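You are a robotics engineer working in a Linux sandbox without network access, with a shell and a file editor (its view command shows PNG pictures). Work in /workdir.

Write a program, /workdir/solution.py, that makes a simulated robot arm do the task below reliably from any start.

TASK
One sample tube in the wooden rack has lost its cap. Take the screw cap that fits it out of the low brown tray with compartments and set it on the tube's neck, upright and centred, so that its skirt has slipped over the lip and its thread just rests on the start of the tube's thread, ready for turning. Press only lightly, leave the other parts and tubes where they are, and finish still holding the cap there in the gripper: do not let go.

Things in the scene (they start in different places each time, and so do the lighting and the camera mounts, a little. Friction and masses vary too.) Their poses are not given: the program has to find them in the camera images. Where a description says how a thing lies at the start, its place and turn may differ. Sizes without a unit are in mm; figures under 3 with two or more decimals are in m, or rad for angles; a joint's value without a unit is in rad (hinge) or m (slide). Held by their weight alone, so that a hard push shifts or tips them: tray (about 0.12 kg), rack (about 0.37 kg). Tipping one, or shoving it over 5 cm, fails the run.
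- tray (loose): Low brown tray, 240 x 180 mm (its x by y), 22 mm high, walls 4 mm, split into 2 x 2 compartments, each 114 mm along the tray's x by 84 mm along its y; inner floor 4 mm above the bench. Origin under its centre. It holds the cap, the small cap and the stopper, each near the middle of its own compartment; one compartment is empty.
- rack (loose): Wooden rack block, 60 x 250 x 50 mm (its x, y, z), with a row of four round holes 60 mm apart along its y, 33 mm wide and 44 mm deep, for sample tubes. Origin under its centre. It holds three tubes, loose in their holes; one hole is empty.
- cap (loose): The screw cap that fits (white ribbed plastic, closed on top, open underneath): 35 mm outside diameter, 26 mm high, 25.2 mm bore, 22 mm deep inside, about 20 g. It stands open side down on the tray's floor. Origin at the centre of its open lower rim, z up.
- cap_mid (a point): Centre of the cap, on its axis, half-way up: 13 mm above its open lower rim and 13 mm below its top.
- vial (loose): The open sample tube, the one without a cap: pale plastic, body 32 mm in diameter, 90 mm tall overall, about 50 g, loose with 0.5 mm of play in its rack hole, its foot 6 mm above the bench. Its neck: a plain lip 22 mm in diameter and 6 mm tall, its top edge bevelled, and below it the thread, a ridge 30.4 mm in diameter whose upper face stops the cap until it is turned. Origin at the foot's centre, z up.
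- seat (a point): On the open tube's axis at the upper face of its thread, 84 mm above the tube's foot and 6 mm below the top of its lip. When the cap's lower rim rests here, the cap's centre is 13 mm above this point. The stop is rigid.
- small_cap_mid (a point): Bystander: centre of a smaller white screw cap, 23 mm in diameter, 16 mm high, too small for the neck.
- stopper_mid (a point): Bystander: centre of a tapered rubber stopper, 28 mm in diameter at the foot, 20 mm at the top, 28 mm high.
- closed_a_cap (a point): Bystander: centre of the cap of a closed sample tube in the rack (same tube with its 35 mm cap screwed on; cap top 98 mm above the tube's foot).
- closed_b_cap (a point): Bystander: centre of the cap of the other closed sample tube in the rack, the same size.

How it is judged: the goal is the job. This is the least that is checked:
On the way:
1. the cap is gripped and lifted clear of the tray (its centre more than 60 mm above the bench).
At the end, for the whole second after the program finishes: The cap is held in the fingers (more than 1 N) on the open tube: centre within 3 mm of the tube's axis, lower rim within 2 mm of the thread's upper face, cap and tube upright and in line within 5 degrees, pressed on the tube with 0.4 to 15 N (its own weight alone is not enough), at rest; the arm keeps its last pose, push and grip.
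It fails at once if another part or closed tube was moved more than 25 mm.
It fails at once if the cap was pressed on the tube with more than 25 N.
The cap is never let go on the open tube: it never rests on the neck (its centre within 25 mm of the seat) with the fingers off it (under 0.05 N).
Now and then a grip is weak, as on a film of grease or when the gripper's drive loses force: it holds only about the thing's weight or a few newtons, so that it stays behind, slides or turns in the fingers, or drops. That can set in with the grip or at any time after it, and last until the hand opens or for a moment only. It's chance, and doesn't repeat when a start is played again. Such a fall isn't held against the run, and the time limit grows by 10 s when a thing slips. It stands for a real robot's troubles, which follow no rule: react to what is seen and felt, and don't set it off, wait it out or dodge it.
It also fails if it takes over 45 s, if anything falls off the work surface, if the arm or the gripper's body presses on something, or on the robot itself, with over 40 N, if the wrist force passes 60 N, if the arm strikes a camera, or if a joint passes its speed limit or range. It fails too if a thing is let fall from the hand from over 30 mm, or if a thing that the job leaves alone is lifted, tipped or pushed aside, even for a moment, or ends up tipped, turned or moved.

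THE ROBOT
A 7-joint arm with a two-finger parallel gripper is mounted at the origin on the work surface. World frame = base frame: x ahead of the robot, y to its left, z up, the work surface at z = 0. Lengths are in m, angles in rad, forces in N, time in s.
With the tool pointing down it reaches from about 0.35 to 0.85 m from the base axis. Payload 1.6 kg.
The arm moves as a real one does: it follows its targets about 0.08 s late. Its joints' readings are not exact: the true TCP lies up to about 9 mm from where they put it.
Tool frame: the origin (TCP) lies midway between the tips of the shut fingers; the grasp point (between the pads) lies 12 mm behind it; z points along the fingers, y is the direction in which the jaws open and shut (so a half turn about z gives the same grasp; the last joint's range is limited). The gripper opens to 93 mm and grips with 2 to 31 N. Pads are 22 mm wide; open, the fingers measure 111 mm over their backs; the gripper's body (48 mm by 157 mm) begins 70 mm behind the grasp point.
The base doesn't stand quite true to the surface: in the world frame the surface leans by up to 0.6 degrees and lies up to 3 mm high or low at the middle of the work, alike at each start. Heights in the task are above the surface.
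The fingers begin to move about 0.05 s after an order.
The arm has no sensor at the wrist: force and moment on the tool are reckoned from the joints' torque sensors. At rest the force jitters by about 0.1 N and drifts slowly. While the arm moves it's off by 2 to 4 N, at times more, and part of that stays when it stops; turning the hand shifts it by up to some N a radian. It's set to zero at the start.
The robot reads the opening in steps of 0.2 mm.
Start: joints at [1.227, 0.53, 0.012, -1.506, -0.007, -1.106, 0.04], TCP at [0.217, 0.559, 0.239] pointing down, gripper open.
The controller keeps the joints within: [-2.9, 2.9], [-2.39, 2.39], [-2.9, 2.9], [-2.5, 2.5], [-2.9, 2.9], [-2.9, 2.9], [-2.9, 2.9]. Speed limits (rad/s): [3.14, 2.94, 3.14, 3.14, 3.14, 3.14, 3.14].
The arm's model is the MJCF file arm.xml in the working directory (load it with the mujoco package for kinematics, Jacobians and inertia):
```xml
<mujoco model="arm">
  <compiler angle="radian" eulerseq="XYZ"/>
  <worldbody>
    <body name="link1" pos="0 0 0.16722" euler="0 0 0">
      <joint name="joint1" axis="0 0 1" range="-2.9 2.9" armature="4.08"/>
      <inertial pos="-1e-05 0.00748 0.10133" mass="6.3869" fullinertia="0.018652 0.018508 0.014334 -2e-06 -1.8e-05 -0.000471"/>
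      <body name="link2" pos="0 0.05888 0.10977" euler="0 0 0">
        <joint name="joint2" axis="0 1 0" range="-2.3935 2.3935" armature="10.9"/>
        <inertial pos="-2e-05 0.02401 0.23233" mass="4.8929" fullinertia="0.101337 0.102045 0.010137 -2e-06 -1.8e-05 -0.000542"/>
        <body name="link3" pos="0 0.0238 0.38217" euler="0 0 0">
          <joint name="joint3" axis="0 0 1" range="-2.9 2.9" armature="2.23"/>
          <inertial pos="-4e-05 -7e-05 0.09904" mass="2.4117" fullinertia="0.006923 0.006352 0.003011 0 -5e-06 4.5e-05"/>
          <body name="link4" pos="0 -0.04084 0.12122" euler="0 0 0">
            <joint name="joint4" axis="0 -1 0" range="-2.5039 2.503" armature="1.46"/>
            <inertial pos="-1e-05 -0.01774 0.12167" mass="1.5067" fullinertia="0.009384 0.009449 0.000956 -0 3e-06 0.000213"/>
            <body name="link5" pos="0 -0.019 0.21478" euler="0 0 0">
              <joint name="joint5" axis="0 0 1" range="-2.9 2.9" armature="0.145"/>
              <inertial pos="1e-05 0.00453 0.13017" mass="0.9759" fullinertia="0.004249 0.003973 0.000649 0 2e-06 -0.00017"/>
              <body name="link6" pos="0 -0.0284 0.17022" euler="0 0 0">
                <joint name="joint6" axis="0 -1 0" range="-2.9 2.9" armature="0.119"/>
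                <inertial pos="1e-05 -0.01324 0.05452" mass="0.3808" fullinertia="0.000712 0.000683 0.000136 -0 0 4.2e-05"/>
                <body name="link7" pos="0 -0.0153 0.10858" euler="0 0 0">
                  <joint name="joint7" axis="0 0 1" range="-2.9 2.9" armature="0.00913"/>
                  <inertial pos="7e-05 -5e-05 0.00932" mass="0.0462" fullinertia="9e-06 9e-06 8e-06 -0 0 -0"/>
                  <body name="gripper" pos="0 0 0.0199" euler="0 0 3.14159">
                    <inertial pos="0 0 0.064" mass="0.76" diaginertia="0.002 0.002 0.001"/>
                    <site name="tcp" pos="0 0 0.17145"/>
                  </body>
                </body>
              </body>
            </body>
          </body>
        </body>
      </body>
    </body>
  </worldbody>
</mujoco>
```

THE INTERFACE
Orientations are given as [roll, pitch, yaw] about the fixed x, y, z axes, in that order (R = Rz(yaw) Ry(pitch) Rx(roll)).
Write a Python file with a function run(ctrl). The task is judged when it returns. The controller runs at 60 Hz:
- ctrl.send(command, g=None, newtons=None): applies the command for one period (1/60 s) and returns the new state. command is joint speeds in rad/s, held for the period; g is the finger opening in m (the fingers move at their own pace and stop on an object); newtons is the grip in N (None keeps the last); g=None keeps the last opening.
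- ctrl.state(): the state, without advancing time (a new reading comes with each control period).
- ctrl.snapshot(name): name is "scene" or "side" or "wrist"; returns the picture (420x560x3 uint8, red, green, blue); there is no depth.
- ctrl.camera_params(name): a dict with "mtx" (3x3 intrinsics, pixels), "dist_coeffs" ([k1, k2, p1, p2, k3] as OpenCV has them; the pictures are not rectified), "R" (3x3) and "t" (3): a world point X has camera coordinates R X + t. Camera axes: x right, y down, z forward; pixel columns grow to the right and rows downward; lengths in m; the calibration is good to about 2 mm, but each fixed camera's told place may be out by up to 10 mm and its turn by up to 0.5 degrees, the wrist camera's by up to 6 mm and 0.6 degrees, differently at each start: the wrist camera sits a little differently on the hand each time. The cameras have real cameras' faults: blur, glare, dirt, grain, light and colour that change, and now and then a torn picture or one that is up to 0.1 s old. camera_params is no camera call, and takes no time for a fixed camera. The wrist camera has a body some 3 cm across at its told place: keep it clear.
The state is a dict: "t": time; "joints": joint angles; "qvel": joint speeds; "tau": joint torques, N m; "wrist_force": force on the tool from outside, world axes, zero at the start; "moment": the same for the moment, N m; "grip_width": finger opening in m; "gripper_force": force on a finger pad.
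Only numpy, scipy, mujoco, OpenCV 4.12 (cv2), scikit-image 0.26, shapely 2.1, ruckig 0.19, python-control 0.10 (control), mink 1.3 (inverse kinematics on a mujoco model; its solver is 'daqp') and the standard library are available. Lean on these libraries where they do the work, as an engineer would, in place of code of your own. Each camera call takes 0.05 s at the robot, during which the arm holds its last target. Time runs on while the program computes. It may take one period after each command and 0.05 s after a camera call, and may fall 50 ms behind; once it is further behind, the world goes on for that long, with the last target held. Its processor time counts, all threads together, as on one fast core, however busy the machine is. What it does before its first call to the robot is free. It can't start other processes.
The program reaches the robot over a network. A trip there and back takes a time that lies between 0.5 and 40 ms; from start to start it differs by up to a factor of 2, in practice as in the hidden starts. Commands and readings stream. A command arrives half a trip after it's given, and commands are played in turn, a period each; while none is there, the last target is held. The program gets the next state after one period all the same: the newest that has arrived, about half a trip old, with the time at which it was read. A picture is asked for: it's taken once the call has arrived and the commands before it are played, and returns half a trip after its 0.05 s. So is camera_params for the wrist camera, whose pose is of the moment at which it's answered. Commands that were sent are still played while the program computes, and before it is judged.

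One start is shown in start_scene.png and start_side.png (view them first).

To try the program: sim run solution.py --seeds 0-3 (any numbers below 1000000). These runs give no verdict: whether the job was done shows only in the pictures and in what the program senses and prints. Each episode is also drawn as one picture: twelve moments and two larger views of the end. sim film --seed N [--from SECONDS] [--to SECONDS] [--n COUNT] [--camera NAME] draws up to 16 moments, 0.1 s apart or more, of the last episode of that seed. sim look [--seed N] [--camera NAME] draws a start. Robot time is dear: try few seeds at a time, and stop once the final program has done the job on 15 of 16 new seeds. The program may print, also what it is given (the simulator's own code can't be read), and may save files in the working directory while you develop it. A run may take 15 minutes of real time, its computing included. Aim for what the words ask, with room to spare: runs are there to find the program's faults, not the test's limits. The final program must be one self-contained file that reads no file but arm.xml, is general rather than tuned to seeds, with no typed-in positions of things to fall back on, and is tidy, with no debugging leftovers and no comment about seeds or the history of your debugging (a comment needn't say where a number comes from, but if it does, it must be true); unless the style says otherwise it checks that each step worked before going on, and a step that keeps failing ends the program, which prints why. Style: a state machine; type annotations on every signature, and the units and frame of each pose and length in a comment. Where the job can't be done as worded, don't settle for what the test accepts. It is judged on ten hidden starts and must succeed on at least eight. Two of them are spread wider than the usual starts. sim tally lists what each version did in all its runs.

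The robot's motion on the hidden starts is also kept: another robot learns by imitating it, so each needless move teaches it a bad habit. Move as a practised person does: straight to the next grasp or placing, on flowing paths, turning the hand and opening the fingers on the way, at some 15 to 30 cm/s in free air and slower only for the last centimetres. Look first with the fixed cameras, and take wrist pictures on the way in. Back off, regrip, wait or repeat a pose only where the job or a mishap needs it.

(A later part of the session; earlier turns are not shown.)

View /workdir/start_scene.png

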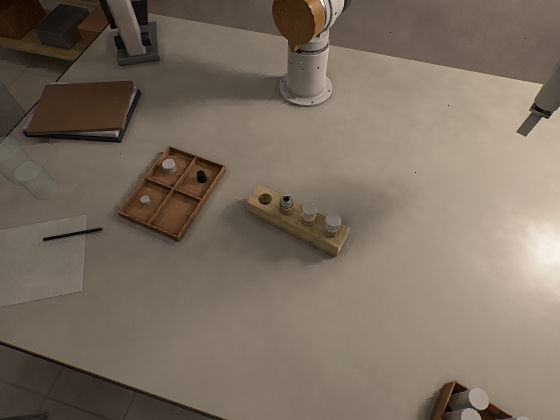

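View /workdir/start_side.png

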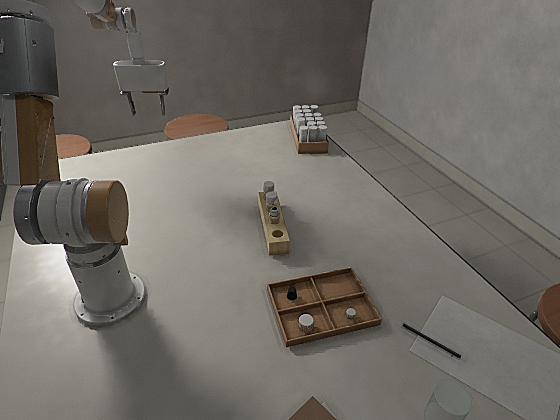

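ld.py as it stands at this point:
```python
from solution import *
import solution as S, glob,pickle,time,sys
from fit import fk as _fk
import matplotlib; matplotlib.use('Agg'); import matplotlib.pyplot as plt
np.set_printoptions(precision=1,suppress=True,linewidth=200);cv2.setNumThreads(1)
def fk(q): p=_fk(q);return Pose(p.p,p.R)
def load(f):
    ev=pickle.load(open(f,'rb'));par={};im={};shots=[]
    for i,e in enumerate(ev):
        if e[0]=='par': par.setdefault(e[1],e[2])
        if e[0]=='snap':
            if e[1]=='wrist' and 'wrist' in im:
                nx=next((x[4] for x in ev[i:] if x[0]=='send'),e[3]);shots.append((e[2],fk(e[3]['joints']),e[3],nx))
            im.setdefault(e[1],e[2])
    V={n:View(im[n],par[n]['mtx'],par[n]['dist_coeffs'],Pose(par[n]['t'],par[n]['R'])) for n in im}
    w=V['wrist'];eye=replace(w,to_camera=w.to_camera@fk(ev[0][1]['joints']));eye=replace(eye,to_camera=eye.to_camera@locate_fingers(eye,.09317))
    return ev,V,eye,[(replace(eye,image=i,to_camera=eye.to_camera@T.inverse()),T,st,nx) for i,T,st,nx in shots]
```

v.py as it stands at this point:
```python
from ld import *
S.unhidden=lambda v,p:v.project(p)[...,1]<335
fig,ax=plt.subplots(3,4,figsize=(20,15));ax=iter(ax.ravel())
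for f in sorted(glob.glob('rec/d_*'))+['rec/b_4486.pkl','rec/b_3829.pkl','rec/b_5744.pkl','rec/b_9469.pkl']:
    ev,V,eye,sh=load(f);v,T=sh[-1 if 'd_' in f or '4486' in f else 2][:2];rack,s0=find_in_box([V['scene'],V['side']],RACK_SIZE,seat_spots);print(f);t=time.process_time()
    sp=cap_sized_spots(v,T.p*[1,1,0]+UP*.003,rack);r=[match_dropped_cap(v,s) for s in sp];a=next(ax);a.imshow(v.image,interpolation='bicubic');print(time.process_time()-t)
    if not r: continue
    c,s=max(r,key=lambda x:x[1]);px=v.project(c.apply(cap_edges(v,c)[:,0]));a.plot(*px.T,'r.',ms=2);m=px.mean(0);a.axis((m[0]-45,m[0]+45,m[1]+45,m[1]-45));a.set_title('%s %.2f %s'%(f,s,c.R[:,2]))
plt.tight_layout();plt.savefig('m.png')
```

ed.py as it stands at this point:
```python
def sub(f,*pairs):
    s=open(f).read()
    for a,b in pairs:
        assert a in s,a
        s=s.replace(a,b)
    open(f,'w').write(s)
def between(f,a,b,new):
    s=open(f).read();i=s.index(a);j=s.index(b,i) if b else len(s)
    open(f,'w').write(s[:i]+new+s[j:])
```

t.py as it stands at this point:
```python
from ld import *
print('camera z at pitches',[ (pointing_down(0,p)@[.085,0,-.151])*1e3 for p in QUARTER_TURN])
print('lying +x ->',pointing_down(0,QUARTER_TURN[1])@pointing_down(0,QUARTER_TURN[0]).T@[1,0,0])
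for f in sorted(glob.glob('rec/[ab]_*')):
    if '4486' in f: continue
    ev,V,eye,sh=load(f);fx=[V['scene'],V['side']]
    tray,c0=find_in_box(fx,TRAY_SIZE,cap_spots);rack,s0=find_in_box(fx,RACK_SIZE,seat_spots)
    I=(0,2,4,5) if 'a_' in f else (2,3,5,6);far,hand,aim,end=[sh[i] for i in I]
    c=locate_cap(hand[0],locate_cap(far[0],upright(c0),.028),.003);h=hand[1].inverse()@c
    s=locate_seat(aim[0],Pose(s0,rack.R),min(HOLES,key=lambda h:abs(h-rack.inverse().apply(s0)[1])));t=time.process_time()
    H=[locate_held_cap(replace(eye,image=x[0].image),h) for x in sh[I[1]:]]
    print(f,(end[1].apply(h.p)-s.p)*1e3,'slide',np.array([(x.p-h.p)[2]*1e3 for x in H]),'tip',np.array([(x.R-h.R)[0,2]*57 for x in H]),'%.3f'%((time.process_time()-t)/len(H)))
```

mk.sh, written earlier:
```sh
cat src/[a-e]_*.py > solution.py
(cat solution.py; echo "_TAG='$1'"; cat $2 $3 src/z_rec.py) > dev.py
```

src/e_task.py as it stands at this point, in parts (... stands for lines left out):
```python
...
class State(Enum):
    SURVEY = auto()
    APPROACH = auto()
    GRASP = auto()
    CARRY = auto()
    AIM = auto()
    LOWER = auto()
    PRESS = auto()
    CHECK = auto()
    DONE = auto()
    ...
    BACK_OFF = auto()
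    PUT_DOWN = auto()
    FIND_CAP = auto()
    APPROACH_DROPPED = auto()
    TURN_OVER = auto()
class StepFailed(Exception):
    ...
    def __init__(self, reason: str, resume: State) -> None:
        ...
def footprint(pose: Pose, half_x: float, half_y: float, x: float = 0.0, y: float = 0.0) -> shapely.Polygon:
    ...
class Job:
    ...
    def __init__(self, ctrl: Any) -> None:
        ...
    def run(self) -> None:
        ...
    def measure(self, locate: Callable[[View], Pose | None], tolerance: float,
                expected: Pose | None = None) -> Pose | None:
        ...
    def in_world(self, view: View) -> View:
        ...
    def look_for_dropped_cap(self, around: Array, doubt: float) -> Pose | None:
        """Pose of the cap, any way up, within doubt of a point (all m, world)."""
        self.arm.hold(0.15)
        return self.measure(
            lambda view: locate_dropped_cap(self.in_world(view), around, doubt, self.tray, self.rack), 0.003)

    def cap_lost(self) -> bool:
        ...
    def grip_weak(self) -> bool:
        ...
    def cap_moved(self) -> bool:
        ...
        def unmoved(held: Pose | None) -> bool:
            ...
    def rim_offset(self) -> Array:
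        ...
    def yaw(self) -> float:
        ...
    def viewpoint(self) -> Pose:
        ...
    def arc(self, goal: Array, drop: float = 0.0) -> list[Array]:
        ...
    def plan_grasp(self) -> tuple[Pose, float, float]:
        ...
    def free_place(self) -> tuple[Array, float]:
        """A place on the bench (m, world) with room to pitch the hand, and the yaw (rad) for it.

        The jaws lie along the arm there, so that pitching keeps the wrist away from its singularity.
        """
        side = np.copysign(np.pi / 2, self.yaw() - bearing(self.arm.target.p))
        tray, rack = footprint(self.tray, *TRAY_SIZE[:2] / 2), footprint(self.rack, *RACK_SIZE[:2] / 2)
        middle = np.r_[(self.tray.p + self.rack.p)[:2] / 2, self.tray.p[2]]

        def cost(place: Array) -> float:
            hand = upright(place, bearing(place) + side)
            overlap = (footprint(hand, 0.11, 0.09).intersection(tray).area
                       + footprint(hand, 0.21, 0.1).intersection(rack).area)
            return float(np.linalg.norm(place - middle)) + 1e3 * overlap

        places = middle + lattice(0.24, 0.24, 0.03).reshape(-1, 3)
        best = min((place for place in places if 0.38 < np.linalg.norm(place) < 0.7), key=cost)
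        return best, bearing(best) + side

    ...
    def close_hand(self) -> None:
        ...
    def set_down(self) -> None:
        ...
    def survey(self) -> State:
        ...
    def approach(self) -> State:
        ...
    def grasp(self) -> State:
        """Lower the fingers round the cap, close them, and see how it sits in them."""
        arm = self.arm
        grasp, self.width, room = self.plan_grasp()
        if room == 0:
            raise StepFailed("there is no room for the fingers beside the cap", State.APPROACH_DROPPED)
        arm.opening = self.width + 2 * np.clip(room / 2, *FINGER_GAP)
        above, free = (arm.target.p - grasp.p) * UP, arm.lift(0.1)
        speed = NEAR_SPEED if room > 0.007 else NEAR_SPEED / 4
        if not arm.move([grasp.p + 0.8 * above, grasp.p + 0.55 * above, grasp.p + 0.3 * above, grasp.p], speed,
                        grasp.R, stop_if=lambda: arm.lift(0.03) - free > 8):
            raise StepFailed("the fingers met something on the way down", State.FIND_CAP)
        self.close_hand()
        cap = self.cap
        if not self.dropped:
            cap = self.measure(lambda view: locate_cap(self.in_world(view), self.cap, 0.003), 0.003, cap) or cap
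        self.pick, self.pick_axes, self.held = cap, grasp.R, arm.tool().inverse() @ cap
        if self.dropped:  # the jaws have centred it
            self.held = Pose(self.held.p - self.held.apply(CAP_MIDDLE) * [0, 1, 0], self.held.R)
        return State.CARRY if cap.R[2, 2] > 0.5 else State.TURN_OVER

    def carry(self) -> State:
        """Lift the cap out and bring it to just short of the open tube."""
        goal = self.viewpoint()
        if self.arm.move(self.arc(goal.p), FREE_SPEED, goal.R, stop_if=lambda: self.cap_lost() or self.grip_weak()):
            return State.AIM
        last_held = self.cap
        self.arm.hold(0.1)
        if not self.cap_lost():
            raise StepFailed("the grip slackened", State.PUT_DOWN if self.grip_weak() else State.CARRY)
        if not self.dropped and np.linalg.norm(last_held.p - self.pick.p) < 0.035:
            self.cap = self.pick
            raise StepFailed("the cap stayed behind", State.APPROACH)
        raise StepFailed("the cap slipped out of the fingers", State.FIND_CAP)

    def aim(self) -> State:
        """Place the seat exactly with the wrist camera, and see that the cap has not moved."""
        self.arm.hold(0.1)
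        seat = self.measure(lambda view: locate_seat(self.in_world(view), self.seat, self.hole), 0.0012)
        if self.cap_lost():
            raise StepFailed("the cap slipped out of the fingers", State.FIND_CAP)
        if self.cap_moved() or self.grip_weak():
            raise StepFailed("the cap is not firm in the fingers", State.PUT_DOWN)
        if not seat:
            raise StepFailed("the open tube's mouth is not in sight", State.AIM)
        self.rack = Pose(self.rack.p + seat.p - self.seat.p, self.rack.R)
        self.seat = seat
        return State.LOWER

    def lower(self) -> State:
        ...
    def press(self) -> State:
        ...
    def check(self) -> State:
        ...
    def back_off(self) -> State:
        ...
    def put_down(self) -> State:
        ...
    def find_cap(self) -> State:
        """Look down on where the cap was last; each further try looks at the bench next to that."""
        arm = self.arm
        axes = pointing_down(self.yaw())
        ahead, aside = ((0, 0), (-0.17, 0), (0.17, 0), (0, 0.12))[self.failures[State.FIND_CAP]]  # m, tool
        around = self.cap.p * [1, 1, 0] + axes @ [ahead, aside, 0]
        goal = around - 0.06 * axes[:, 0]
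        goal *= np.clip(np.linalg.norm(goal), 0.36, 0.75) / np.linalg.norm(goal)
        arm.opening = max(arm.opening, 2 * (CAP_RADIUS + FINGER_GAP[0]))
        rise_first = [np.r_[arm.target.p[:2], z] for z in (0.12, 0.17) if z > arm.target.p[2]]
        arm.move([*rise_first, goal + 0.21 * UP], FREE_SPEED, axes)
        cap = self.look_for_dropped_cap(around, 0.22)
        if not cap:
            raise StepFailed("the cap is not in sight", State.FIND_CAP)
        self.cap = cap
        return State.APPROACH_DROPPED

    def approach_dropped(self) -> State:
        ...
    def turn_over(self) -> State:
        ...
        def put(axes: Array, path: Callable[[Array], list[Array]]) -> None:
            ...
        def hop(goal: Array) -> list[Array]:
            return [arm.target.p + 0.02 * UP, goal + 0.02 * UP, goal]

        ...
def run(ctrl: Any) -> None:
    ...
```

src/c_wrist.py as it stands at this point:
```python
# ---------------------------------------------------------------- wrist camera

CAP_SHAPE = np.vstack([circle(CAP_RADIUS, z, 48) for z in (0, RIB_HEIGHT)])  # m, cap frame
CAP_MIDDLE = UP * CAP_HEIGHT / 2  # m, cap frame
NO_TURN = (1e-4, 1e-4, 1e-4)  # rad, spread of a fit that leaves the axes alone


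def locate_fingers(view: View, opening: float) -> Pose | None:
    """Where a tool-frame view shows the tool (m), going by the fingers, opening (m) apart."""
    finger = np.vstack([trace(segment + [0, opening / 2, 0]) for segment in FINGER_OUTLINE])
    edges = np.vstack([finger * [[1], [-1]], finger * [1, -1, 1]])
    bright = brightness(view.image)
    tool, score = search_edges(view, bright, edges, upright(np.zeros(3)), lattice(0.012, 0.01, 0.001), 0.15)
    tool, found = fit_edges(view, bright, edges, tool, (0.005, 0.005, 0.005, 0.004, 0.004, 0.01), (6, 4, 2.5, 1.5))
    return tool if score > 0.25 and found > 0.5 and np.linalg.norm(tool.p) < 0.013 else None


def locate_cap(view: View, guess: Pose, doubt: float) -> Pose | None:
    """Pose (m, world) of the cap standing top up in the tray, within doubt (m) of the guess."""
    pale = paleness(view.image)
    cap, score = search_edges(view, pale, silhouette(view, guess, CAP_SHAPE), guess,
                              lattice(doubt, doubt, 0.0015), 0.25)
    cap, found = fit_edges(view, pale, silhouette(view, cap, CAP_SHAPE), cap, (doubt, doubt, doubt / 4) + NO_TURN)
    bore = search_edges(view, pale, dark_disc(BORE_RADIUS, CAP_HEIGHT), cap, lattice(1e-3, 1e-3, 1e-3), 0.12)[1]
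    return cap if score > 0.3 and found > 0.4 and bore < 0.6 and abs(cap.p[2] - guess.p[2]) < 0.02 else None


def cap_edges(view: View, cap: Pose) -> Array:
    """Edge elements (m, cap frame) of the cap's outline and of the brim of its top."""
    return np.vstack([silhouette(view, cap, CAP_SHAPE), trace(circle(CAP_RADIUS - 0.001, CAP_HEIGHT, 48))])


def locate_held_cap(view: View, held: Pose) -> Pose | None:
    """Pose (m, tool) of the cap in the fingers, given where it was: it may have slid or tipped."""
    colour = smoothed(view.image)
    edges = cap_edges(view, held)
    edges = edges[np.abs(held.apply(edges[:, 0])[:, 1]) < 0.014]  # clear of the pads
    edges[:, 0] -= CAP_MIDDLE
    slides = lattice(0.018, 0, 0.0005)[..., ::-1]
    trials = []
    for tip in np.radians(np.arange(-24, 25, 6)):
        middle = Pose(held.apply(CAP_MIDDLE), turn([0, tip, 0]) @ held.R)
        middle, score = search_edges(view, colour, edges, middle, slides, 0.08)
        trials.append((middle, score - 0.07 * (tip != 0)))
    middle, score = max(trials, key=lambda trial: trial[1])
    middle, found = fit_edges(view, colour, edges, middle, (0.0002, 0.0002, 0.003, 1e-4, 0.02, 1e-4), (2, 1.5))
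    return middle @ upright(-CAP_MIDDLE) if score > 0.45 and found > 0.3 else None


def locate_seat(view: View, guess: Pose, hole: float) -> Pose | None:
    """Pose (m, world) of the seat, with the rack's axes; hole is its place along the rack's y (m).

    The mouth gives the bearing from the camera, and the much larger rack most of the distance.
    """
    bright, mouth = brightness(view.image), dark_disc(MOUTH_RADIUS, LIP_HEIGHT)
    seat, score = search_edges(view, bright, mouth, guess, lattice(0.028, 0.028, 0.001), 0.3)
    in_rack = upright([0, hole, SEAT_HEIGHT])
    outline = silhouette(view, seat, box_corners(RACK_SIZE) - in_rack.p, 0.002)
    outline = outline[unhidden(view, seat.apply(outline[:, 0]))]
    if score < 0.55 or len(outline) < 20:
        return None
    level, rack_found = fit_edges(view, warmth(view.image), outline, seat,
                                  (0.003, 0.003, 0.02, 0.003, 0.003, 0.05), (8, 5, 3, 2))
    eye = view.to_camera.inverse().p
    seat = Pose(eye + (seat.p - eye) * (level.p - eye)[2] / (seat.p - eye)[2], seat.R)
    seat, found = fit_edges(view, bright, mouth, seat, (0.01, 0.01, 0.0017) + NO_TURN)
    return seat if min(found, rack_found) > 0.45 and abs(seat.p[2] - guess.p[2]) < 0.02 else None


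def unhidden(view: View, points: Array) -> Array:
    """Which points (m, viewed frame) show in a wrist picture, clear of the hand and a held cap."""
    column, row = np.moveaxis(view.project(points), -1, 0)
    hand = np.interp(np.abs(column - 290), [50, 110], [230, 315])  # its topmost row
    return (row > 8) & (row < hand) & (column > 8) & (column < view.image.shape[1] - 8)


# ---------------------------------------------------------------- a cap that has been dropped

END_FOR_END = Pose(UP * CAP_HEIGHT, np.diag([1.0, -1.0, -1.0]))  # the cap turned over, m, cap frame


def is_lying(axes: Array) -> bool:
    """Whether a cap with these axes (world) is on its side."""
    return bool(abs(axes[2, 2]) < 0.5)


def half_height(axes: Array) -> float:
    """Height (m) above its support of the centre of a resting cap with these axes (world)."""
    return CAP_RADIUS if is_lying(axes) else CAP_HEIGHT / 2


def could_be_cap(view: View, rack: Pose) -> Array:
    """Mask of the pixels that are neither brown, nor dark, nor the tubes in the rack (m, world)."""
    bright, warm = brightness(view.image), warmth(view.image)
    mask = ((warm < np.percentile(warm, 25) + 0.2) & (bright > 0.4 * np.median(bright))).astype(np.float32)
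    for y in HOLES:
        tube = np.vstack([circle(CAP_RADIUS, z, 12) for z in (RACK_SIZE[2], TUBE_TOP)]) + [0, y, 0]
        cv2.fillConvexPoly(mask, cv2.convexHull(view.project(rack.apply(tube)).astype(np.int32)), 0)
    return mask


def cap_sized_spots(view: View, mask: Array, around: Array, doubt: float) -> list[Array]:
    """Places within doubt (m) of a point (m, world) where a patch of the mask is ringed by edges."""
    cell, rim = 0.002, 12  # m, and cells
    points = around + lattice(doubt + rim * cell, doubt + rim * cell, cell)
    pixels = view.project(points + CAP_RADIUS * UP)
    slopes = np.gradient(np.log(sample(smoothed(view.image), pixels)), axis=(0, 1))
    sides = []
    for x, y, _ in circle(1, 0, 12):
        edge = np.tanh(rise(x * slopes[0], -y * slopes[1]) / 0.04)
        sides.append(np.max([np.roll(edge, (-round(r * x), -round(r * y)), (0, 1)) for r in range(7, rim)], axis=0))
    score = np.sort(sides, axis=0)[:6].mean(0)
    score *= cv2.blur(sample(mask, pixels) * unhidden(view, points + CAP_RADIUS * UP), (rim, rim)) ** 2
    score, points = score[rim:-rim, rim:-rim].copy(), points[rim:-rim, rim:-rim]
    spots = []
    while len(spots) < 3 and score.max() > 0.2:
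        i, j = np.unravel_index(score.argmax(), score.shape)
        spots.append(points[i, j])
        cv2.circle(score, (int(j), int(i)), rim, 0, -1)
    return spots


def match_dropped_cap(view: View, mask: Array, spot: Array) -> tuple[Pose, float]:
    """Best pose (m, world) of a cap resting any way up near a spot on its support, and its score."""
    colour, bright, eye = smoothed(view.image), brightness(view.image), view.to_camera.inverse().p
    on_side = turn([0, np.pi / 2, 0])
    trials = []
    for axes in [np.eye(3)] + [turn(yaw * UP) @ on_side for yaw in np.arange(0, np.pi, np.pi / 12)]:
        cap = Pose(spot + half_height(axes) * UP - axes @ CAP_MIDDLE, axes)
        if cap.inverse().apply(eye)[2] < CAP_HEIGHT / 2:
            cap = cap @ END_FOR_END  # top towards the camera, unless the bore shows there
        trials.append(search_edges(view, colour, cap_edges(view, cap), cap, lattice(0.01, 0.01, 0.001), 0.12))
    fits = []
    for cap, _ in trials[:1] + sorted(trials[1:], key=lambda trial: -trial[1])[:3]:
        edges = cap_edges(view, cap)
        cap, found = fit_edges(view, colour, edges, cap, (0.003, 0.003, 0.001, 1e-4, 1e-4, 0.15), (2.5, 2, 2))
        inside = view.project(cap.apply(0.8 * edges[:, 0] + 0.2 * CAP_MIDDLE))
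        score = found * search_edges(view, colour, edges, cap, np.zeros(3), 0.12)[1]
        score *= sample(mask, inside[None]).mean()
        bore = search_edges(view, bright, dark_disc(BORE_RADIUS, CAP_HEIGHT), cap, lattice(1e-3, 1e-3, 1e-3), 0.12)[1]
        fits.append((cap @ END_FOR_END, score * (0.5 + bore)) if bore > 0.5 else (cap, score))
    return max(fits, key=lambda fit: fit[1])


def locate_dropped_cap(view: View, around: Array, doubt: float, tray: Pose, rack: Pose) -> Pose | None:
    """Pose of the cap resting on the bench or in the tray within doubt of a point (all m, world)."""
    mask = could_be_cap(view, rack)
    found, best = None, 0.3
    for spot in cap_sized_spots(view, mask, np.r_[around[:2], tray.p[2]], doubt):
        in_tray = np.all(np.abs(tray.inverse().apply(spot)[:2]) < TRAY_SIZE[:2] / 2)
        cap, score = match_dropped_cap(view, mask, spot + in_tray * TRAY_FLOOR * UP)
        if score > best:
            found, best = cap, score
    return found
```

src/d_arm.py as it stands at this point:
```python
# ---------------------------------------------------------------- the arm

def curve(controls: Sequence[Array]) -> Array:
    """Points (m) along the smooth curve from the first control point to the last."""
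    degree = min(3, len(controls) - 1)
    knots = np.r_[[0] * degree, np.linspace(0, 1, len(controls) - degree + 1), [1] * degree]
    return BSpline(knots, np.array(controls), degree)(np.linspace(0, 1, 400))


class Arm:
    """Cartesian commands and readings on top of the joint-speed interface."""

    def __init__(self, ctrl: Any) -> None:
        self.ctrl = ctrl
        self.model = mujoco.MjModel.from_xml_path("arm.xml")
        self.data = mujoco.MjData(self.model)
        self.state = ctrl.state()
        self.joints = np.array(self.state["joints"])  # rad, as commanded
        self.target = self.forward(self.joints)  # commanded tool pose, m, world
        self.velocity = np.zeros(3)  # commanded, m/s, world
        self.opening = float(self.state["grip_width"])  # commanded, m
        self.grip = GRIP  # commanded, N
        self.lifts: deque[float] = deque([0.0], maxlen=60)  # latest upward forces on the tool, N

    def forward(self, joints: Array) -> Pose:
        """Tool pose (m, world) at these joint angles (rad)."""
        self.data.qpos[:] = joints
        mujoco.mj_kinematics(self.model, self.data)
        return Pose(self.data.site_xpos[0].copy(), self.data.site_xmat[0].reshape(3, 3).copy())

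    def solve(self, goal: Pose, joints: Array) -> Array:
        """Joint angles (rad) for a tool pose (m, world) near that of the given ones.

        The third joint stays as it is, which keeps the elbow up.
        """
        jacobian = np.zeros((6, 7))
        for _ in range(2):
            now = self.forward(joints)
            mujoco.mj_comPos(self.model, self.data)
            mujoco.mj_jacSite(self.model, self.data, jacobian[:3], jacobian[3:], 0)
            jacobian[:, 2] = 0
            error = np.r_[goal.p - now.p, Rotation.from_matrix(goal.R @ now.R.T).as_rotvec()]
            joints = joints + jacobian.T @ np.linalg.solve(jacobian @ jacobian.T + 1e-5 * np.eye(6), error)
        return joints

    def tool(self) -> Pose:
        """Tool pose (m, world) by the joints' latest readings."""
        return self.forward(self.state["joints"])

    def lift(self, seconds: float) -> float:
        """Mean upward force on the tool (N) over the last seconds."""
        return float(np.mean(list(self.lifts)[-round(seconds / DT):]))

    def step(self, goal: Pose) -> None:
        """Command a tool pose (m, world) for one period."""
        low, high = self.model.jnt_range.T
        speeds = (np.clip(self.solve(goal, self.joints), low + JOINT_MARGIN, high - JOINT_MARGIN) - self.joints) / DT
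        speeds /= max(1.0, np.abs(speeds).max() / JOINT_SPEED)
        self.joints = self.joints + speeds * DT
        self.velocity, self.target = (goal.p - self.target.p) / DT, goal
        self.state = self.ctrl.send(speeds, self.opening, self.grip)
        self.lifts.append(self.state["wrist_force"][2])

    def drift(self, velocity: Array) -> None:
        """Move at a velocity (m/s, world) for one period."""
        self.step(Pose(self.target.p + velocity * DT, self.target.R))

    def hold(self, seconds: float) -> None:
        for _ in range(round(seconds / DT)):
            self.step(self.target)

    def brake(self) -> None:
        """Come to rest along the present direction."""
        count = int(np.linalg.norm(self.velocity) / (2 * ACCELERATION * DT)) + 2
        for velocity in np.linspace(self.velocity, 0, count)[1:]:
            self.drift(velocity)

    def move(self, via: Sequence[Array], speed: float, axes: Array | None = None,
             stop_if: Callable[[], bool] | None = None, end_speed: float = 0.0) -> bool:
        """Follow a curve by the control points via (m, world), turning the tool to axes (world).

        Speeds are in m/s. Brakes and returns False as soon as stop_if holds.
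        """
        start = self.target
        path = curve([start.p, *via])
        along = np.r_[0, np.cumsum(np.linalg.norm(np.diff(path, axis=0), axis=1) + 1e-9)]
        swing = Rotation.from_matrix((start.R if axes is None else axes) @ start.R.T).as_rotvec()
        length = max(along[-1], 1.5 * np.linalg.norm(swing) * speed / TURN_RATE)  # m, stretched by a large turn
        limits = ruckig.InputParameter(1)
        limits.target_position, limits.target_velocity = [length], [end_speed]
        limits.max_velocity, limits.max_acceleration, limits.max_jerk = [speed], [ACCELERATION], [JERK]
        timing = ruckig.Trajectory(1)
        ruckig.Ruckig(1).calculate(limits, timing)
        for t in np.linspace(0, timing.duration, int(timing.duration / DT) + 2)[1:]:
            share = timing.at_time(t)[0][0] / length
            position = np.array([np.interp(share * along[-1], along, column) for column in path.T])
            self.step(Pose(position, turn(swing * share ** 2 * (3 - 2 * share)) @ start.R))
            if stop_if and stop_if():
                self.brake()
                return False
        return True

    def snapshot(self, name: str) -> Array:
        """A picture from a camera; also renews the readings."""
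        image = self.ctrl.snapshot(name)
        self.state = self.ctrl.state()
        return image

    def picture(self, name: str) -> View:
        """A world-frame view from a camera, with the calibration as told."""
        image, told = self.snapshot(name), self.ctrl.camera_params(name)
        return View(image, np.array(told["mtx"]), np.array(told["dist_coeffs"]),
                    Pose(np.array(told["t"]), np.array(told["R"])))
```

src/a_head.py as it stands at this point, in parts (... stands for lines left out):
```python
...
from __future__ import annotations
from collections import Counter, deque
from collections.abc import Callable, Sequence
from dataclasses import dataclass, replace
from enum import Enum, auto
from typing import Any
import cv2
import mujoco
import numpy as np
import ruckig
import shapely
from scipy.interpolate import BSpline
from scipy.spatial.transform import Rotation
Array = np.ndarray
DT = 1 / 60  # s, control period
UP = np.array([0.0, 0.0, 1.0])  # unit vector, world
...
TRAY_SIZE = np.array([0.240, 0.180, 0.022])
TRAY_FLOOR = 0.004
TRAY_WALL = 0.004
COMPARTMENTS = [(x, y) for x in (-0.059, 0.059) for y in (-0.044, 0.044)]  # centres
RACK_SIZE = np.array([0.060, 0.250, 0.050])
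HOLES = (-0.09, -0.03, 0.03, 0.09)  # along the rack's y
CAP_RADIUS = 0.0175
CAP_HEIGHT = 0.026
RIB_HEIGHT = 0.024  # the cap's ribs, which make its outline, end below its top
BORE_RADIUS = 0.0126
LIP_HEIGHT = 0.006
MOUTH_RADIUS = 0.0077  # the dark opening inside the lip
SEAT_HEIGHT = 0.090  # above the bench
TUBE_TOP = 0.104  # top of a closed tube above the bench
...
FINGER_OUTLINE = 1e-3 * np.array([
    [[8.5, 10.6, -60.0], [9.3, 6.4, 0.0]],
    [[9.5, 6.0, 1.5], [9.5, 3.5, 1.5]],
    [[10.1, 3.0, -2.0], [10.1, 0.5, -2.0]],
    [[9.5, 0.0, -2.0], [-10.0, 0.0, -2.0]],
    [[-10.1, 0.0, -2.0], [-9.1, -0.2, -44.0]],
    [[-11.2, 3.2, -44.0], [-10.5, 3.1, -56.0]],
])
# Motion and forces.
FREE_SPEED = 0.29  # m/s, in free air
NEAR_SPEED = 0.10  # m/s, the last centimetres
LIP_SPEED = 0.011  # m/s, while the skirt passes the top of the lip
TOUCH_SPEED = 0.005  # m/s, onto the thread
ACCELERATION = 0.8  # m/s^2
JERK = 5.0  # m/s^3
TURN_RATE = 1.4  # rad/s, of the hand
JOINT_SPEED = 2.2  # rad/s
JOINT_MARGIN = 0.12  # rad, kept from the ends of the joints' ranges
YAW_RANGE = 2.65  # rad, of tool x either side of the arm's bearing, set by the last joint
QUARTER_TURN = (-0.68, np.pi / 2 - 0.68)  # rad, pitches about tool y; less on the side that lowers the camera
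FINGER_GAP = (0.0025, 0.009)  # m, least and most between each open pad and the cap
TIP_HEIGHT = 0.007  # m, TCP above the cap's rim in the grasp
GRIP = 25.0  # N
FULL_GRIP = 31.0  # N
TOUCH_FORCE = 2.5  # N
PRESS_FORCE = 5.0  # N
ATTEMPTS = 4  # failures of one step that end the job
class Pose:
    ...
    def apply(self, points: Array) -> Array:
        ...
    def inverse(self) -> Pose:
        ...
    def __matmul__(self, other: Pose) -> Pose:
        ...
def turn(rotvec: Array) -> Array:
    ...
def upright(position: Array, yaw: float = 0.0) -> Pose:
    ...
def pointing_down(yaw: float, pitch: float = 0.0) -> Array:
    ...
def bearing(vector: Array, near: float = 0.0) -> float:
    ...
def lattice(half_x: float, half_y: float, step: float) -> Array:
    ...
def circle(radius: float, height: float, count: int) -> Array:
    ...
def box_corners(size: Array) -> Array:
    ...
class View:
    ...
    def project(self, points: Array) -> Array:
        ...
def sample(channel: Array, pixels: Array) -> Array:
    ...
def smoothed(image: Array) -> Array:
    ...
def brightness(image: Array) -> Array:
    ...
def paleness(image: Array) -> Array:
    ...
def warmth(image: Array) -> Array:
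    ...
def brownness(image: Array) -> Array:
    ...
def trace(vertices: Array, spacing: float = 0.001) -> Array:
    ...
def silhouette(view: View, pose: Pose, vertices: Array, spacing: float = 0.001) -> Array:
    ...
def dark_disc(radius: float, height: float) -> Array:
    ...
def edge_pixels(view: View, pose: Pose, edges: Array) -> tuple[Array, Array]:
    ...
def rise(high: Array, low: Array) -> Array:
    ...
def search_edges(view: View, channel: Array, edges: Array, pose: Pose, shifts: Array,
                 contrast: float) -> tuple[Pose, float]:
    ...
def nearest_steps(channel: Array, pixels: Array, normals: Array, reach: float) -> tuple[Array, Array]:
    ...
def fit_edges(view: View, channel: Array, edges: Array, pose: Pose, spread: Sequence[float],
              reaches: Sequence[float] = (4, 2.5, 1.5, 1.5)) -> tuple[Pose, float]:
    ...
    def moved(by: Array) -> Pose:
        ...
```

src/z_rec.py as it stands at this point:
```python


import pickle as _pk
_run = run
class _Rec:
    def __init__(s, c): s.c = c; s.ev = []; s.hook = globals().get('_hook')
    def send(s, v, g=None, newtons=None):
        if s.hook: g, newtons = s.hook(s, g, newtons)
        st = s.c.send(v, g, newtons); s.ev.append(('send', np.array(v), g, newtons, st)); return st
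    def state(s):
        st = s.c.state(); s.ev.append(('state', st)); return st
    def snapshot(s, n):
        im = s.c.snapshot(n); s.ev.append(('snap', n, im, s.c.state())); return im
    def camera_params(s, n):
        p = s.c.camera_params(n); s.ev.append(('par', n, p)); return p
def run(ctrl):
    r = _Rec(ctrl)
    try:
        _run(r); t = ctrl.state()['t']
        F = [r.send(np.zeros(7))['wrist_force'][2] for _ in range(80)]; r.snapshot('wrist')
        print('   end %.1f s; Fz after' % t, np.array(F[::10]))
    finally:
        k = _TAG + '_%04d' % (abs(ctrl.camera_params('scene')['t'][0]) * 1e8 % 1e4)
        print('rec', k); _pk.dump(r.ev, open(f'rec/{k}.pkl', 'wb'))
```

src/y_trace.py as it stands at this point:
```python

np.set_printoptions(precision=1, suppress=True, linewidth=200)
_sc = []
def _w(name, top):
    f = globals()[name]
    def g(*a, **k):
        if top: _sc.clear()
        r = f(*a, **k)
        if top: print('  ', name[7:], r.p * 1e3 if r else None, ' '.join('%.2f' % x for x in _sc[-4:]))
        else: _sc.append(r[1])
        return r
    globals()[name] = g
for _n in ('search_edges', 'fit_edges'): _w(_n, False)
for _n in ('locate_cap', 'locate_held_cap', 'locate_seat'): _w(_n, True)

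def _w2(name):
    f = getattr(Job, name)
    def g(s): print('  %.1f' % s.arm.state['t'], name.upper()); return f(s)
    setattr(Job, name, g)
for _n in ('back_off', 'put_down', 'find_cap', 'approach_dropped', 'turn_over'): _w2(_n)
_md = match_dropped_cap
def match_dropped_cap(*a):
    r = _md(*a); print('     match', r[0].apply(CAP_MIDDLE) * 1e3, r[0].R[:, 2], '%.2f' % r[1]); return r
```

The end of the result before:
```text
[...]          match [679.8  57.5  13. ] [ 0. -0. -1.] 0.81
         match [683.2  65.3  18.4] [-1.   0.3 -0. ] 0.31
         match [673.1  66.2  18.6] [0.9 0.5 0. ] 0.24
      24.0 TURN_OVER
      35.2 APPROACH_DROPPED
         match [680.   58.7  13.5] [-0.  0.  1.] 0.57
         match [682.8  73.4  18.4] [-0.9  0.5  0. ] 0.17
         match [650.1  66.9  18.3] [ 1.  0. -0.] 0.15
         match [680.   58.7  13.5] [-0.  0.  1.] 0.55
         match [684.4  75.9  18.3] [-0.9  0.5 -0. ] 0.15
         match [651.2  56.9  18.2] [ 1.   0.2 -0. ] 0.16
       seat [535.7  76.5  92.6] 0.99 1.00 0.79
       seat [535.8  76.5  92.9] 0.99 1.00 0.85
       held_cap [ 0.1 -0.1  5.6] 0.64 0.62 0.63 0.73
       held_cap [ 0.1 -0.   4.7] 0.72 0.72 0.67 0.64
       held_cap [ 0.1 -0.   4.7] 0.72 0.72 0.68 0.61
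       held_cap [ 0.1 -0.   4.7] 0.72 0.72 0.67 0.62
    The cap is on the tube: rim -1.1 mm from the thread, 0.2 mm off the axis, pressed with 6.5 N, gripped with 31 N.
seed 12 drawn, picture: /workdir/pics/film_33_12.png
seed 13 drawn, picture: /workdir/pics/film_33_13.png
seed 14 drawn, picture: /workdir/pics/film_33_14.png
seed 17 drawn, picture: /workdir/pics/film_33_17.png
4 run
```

```bash
cd /workdir; sim film --seed 17 --from 12 --to 21 --n 16 --camera wrist; cat > v.py <<'E'
from ld import *
fig,ax=plt.subplots(3,3,figsize=(20,15));ax=iter(ax.ravel())
for f in sorted(glob.glob('rec/e_*')):
    ev,V,eye,sh=load(f);Sd=[e for e in ev if e[0]=='send'];t=[e[4]['t'] for e in Sd];print(f)
    a=next(ax);a.plot(t,[e[4]['wrist_force'][2] for e in Sd],t,[fk(e[4]['joints']).p[2]*1e3 for e in Sd],t,[e[4]['grip_width']*1e3 for e in Sd]);a.axis((9,27,-15,55));a.grid()
    a=next(ax);a.plot(t,[e[1] for e in Sd]);a.set_xlim(9,27);a.legend(range(1,8))
    a=next(ax);a.imshow(sh[-5][0].image,interpolation='bicubic');a.axis((230,350,270,150))
plt.tight_layout();plt.savefig('m.png')
E
python v.py
```

View /workdir/m.png

```text
picture: /workdir/pics/part_0_17.png
rec/e_2397.pkl
rec/e_2925.pkl
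```

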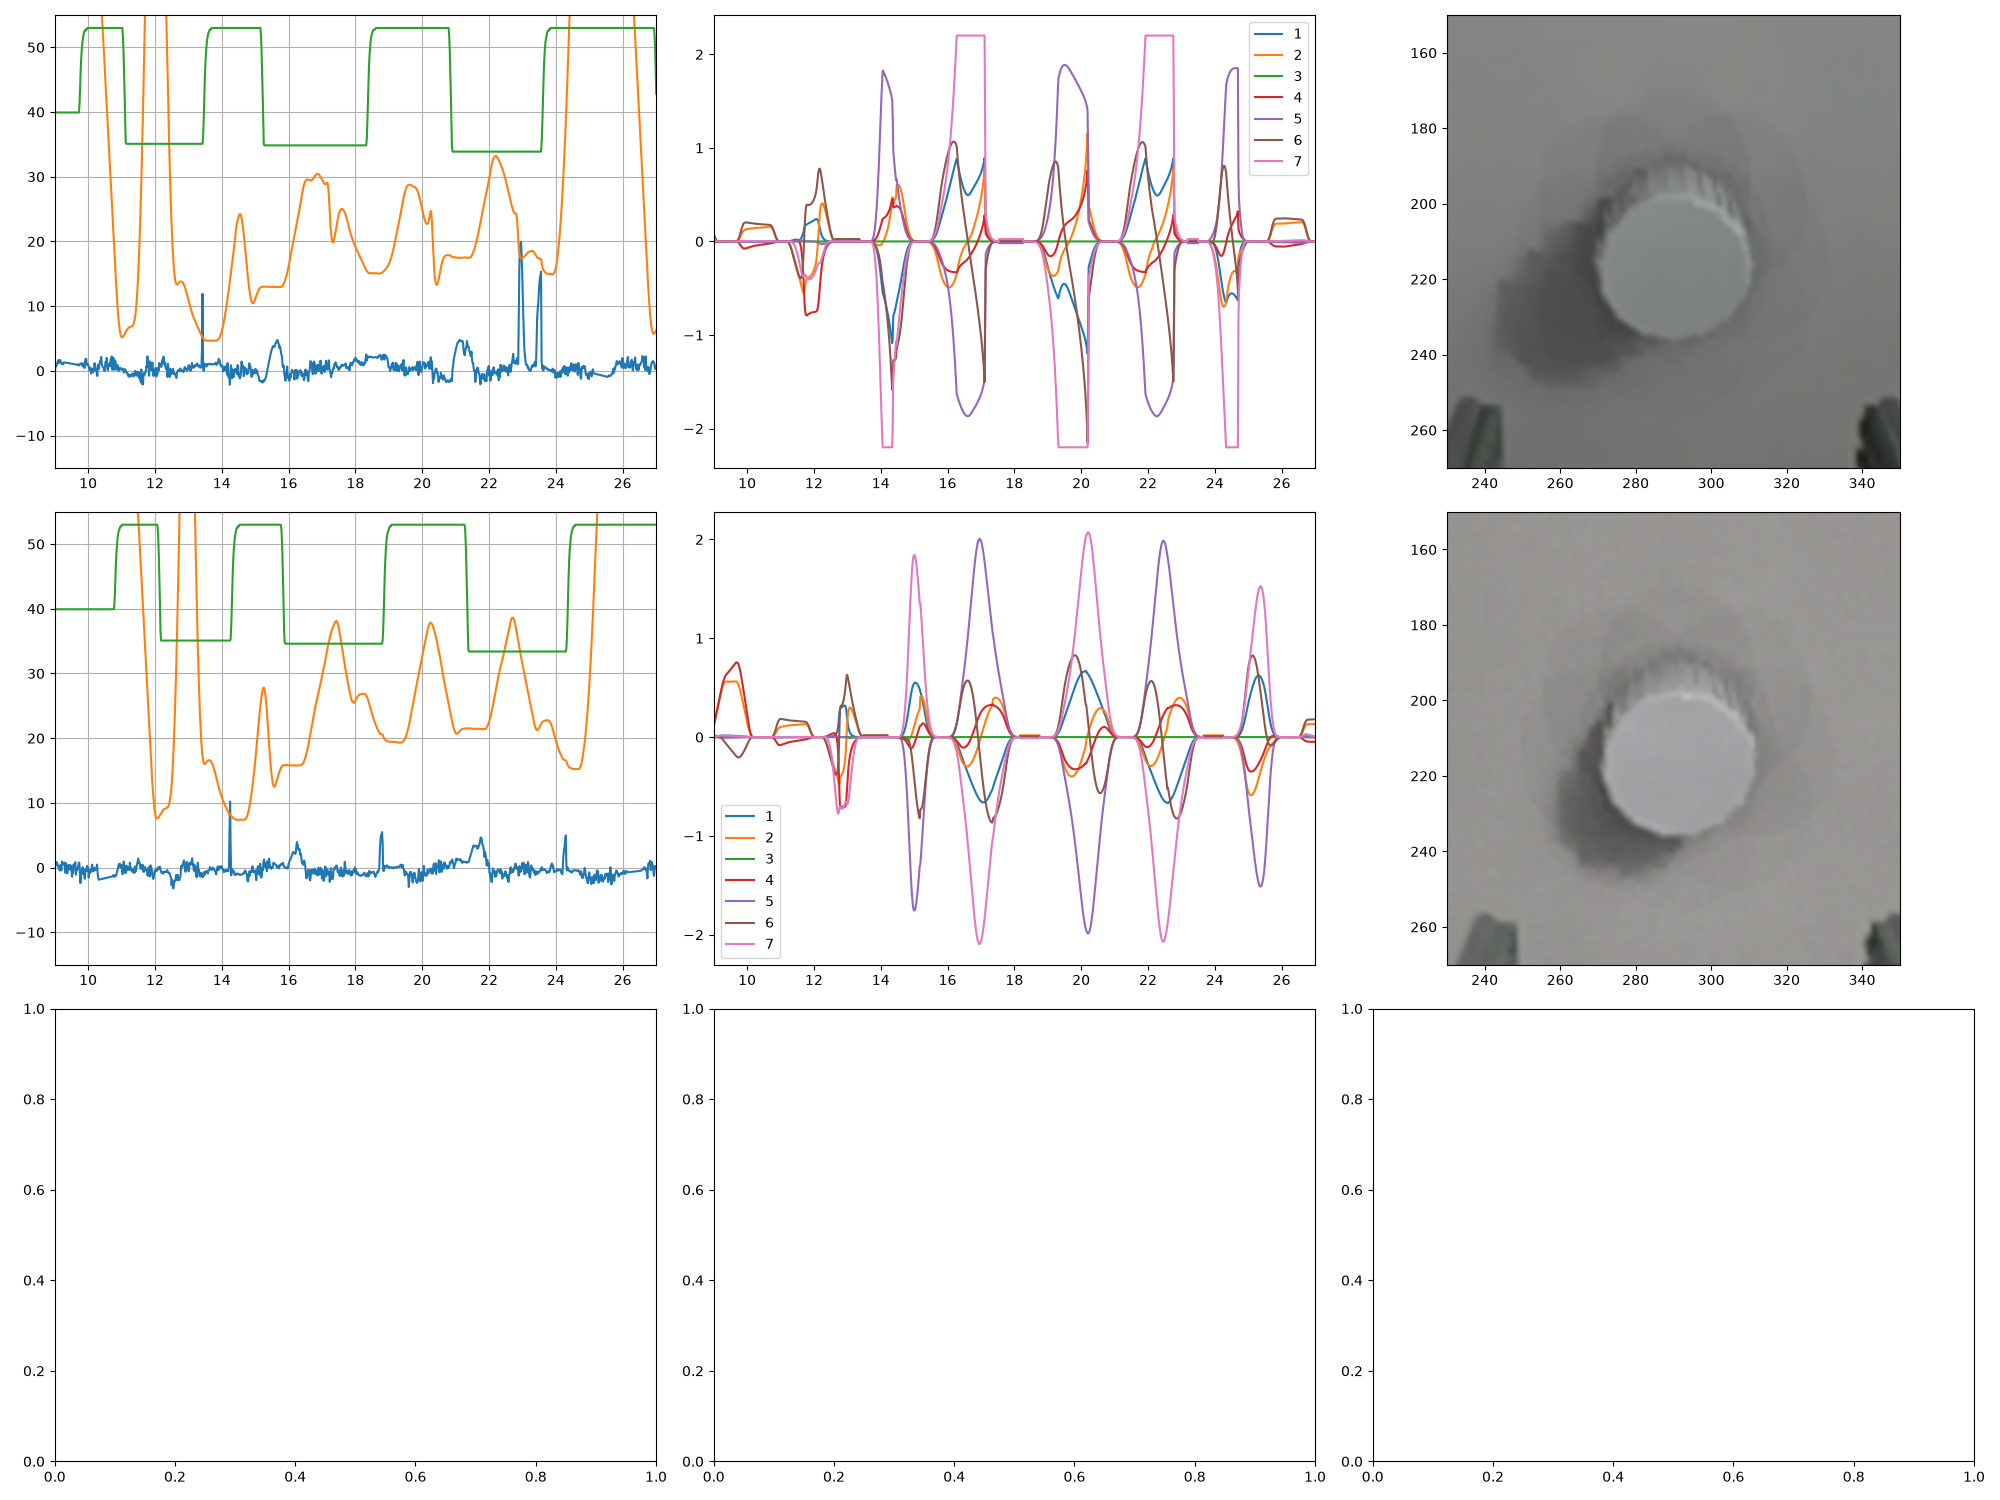

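View /workdir/pics/part_0_17.png

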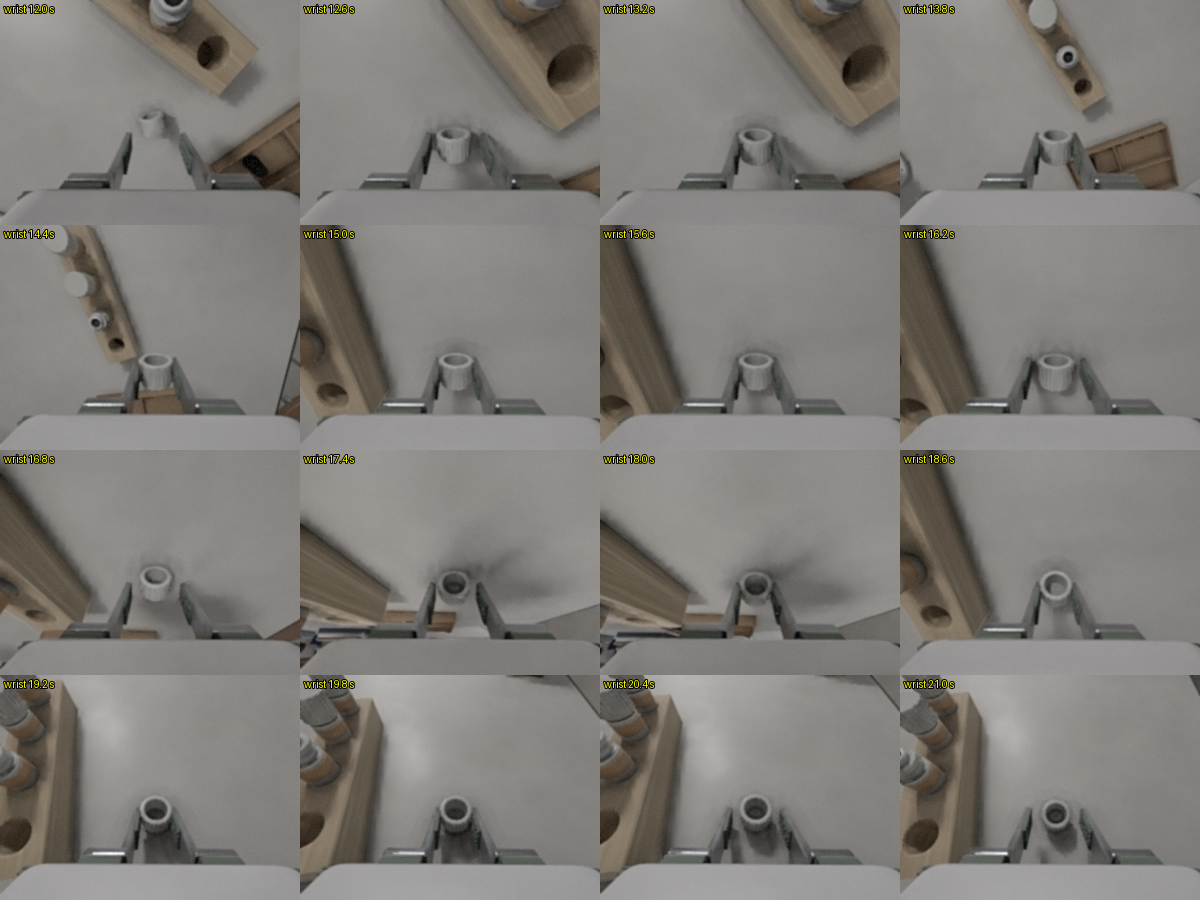

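```bash
cd /workdir; python - <<'E'
from ed import *
open('src/c_wrist.py','a').write('''def locate_regripped_cap(view: View, guess: Pose) -> Pose | None:
    """Pose (m, tool) of a dropped cap just gripped across its round side, from a rough one."""
    axes = guess.R
    if is_lying(axes):  # the jaws have squared it
        axes = turn([0, np.pi / 2, 0])
    elif axes[2, 2] > 0:
        axes = axes @ END_FOR_END.R
    cap = Pose(guess.apply(CAP_MIDDLE) * [1, 0, 1] - axes @ CAP_MIDDLE, axes)  # top towards the camera
    colour, edges = smoothed(view.image), cap_edges(view, cap)
    cap, score = search_edges(view, colour, edges, cap, lattice(0.005, 0.001, 0.0005), 0.08)
    cap, found = fit_edges(view, colour, edges, cap, (0.003, 0.001, 0.002) + NO_TURN, (2.5, 2, 2))
    bore = search_edges(view, colour, dark_disc(BORE_RADIUS, CAP_HEIGHT), cap, lattice(1e-3, 1e-3, 5e-4), 0.12)[1]
    if score < 0.35 or found < 0.3:
        return None
    return cap @ END_FOR_END if bore > 0.45 else cap


''')
sub('src/e_task.py',('''        cap = self.cap
        if not self.dropped:
            cap = self.measure(lambda view: locate_cap(self.in_world(view), self.cap, 0.003), 0.003, cap) or cap
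        self.pick, self.pick_axes, self.held = cap, grasp.R, arm.tool().inverse() @ cap
        if self.dropped:  # the jaws have centred it
            self.held = Pose(self.held.p - self.held.apply(CAP_MIDDLE) * [0, 1, 0], self.held.R)
        return State.CARRY if cap.R[2, 2] > 0.5 else State.TURN_OVER''','''        expected = arm.tool().inverse() @ self.cap
        if self.width == CAP_HEIGHT:  # held by its ends, only to get it into the open
            held = expected
        elif self.dropped:
            held = self.measure(lambda view: locate_regripped_cap(view, expected), 0.002, expected)
        else:
            held = self.measure(lambda view: locate_cap(view, expected, 0.003), 0.002, expected)
        if not held:
            raise StepFailed("the cap does not show between the fingers", State.FIND_CAP)
        self.held, self.pick, self.pick_axes = held, arm.tool() @ held, grasp.R
        return State.CARRY if self.pick.R[2, 2] > 0.5 else State.TURN_OVER'''),
("footprint(hand, 0.21, 0.1)","footprint(hand, 0.21, 0.115)"),("0.38 < np.linalg.norm(place) < 0.7","0.42 < np.linalg.norm(place) < 0.72"),
("[arm.target.p + 0.02 * UP, goal + 0.02 * UP, goal]","[arm.target.p + 0.028 * UP, goal + 0.028 * UP, goal]"),
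("        self.arm.hold(0.1)\n        if not self.cap_lost():","        self.arm.hold(0.15)\n        if not self.cap_lost():"),
('''        arm.opening = max(arm.opening, 2 * (CAP_RADIUS + FINGER_GAP[0]))
''','''        arm.opening = max(arm.opening, 2 * (CAP_RADIUS + FINGER_GAP[0]))
        if arm.state["gripper_force"] > 0.05 and arm.state["grip_width"] > 0.01:
            arm.hold(0.2)  # let go before rising
'''))
sub('src/c_wrist.py',("Pose (m, world) of the cap standing top up","Pose (m, viewed frame) of the cap standing top up"),("(0.003, 0.003, 0.001, 1e-4, 1e-4, 0.15)","(0.003, 0.003, 0.0015, 1e-4, 1e-4, 0.15)"),("None, 0.3\n","None, 0.27\n"))
between('src/d_arm.py',"        start = self.target\n","            if stop_if and",'''        start = self.target
        path = curve([start.p, *via])
        lengths = np.linalg.norm(np.diff(path, axis=0), axis=1) + 1e-9
        shares = np.r_[0, np.cumsum(lengths)] / lengths.sum()
        swing = Rotation.from_matrix((start.R if axes is None else axes) @ start.R.T).as_rotvec()

        def pose_at(share: float) -> Pose:
            return Pose(np.array([np.interp(share, shares, line) for line in path.T]), turn(swing * share) @ start.R)

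        # Where a joint would turn too fast, the path counts as longer.
        knots, joints = np.linspace(0, 1, 17), [self.joints]
        for share in knots[1:]:
            joints.append(self.solve(pose_at(share), joints[-1]))
        joint_rates = np.abs(np.gradient(joints, knots, axis=0)).max(1) * speed / lengths.sum()  # rad/s
        along = np.r_[0, np.cumsum(lengths * np.interp(shares[1:], knots, np.maximum(joint_rates / JOINT_SPEED, 1)))]

        limits = ruckig.InputParameter(1)
        limits.target_position, limits.target_velocity = [along[-1]], [end_speed]
        limits.max_velocity, limits.max_acceleration, limits.max_jerk = [speed], [ACCELERATION], [JERK]
        timing = ruckig.Trajectory(1)
        ruckig.Ruckig(1).calculate(limits, timing)
        for t in np.linspace(0, timing.duration, int(timing.duration / DT) + 2)[1:]:
            self.step(pose_at(np.interp(timing.at_time(t)[0][0], along, shares)))
''')
sub('src/d_arm.py',("np.abs(speeds).max() / JOINT_SPEED","np.abs(speeds).max() / JOINT_SPEED_CAP"))
between('src/a_head.py',"TURN_RATE =","JOINT_MARGIN","JOINT_SPEED = 1.8  # rad/s, as planned\nJOINT_SPEED_CAP = 2.3  # rad/s, never passed\n")
sub('src/z_rec.py',("s.ev.append(('send', np.array(v), g, newtons, st)); return st","s.ev.append(('send', np.array(v), g, newtons, st))\n        if st['t'] > 44: raise TimeoutError\n        return st"))
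sub('src/y_trace.py',("'locate_seat')","'locate_seat', 'locate_regripped_cap')"))
E
sh mk.sh f src/y_trace.py src/x_drop.py
cat > t.py <<'E'
from ld import *
import dev as D
for f in sorted(glob.glob('rec/[abe]_*')):
    if '4486' in f: continue
    ev,V,eye,sh=load(f);fx=[V['scene'],V['side']];rack,s0=find_in_box(fx,RACK_SIZE,seat_spots)
    aim,end=(sh[4],sh[5]) if 'a_' in f else (sh[-3],sh[-2])
    s=locate_seat(aim[0],Pose(s0,rack.R),min(HOLES,key=lambda h:abs(h-rack.inverse().apply(s0)[1])))
    h=end[1].inverse()@upright(s.p);print(f,h.p*1e3,end='')
    D.locate_regripped_cap(replace(eye,image=aim[0].image),Pose(h.p+[-1,0,2e0]*np.array(1e-3),h.R))
E
python t.py
```

```text
rec/a_5397.pkl [ 2.3 -0.3  3.1]   regripped_cap [ 0.2 -0.4  4.7] 0.83 0.61 0.23
rec/a_6652.pkl [ 3.1 -0.3  0.8]   regripped_cap [1.3 0.1 1.9] 0.95 0.69 0.11
rec/a_9831.pkl [ 2.9  0.3 -1.9]   regripped_cap [ 1.6 -0.2  0.4] 0.96 0.70 0.17
rec/b_3778.pkl [-0.1 -0.1  8.4]   regripped_cap [-2.   0.  10.3] 0.88 0.71 0.21
rec/b_3829.pkl [-0.3 -0.1  9.1]   regripped_cap [-2.1 -0.4 10.4] 0.91 0.71 0.28
rec/b_5313.pkl [-0.5 -0.7  9. ]   regripped_cap [-2.5 -0.6 11.3] 0.91 0.66 0.25
rec/b_5744.pkl [-0.1 -0.7  8.5]   regripped_cap [-2.1 -0.  10.3] 0.88 0.64 0.22
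rec/b_9469.pkl [ 1.5 -0.3 10. ]   regripped_cap [-1.7 -0.  10.8] 0.86 0.72 0.11
rec/e_2397.pkl [-0.1 -0.2  3.9]   regripped_cap [ 0.3 -0.1  5.9] 0.91 0.61 0.20
rec/e_2925.pkl [ 0.  -0.1  6. ]   regripped_cap [-0.9  0.1  7.3] 0.95 0.66 0.28
```

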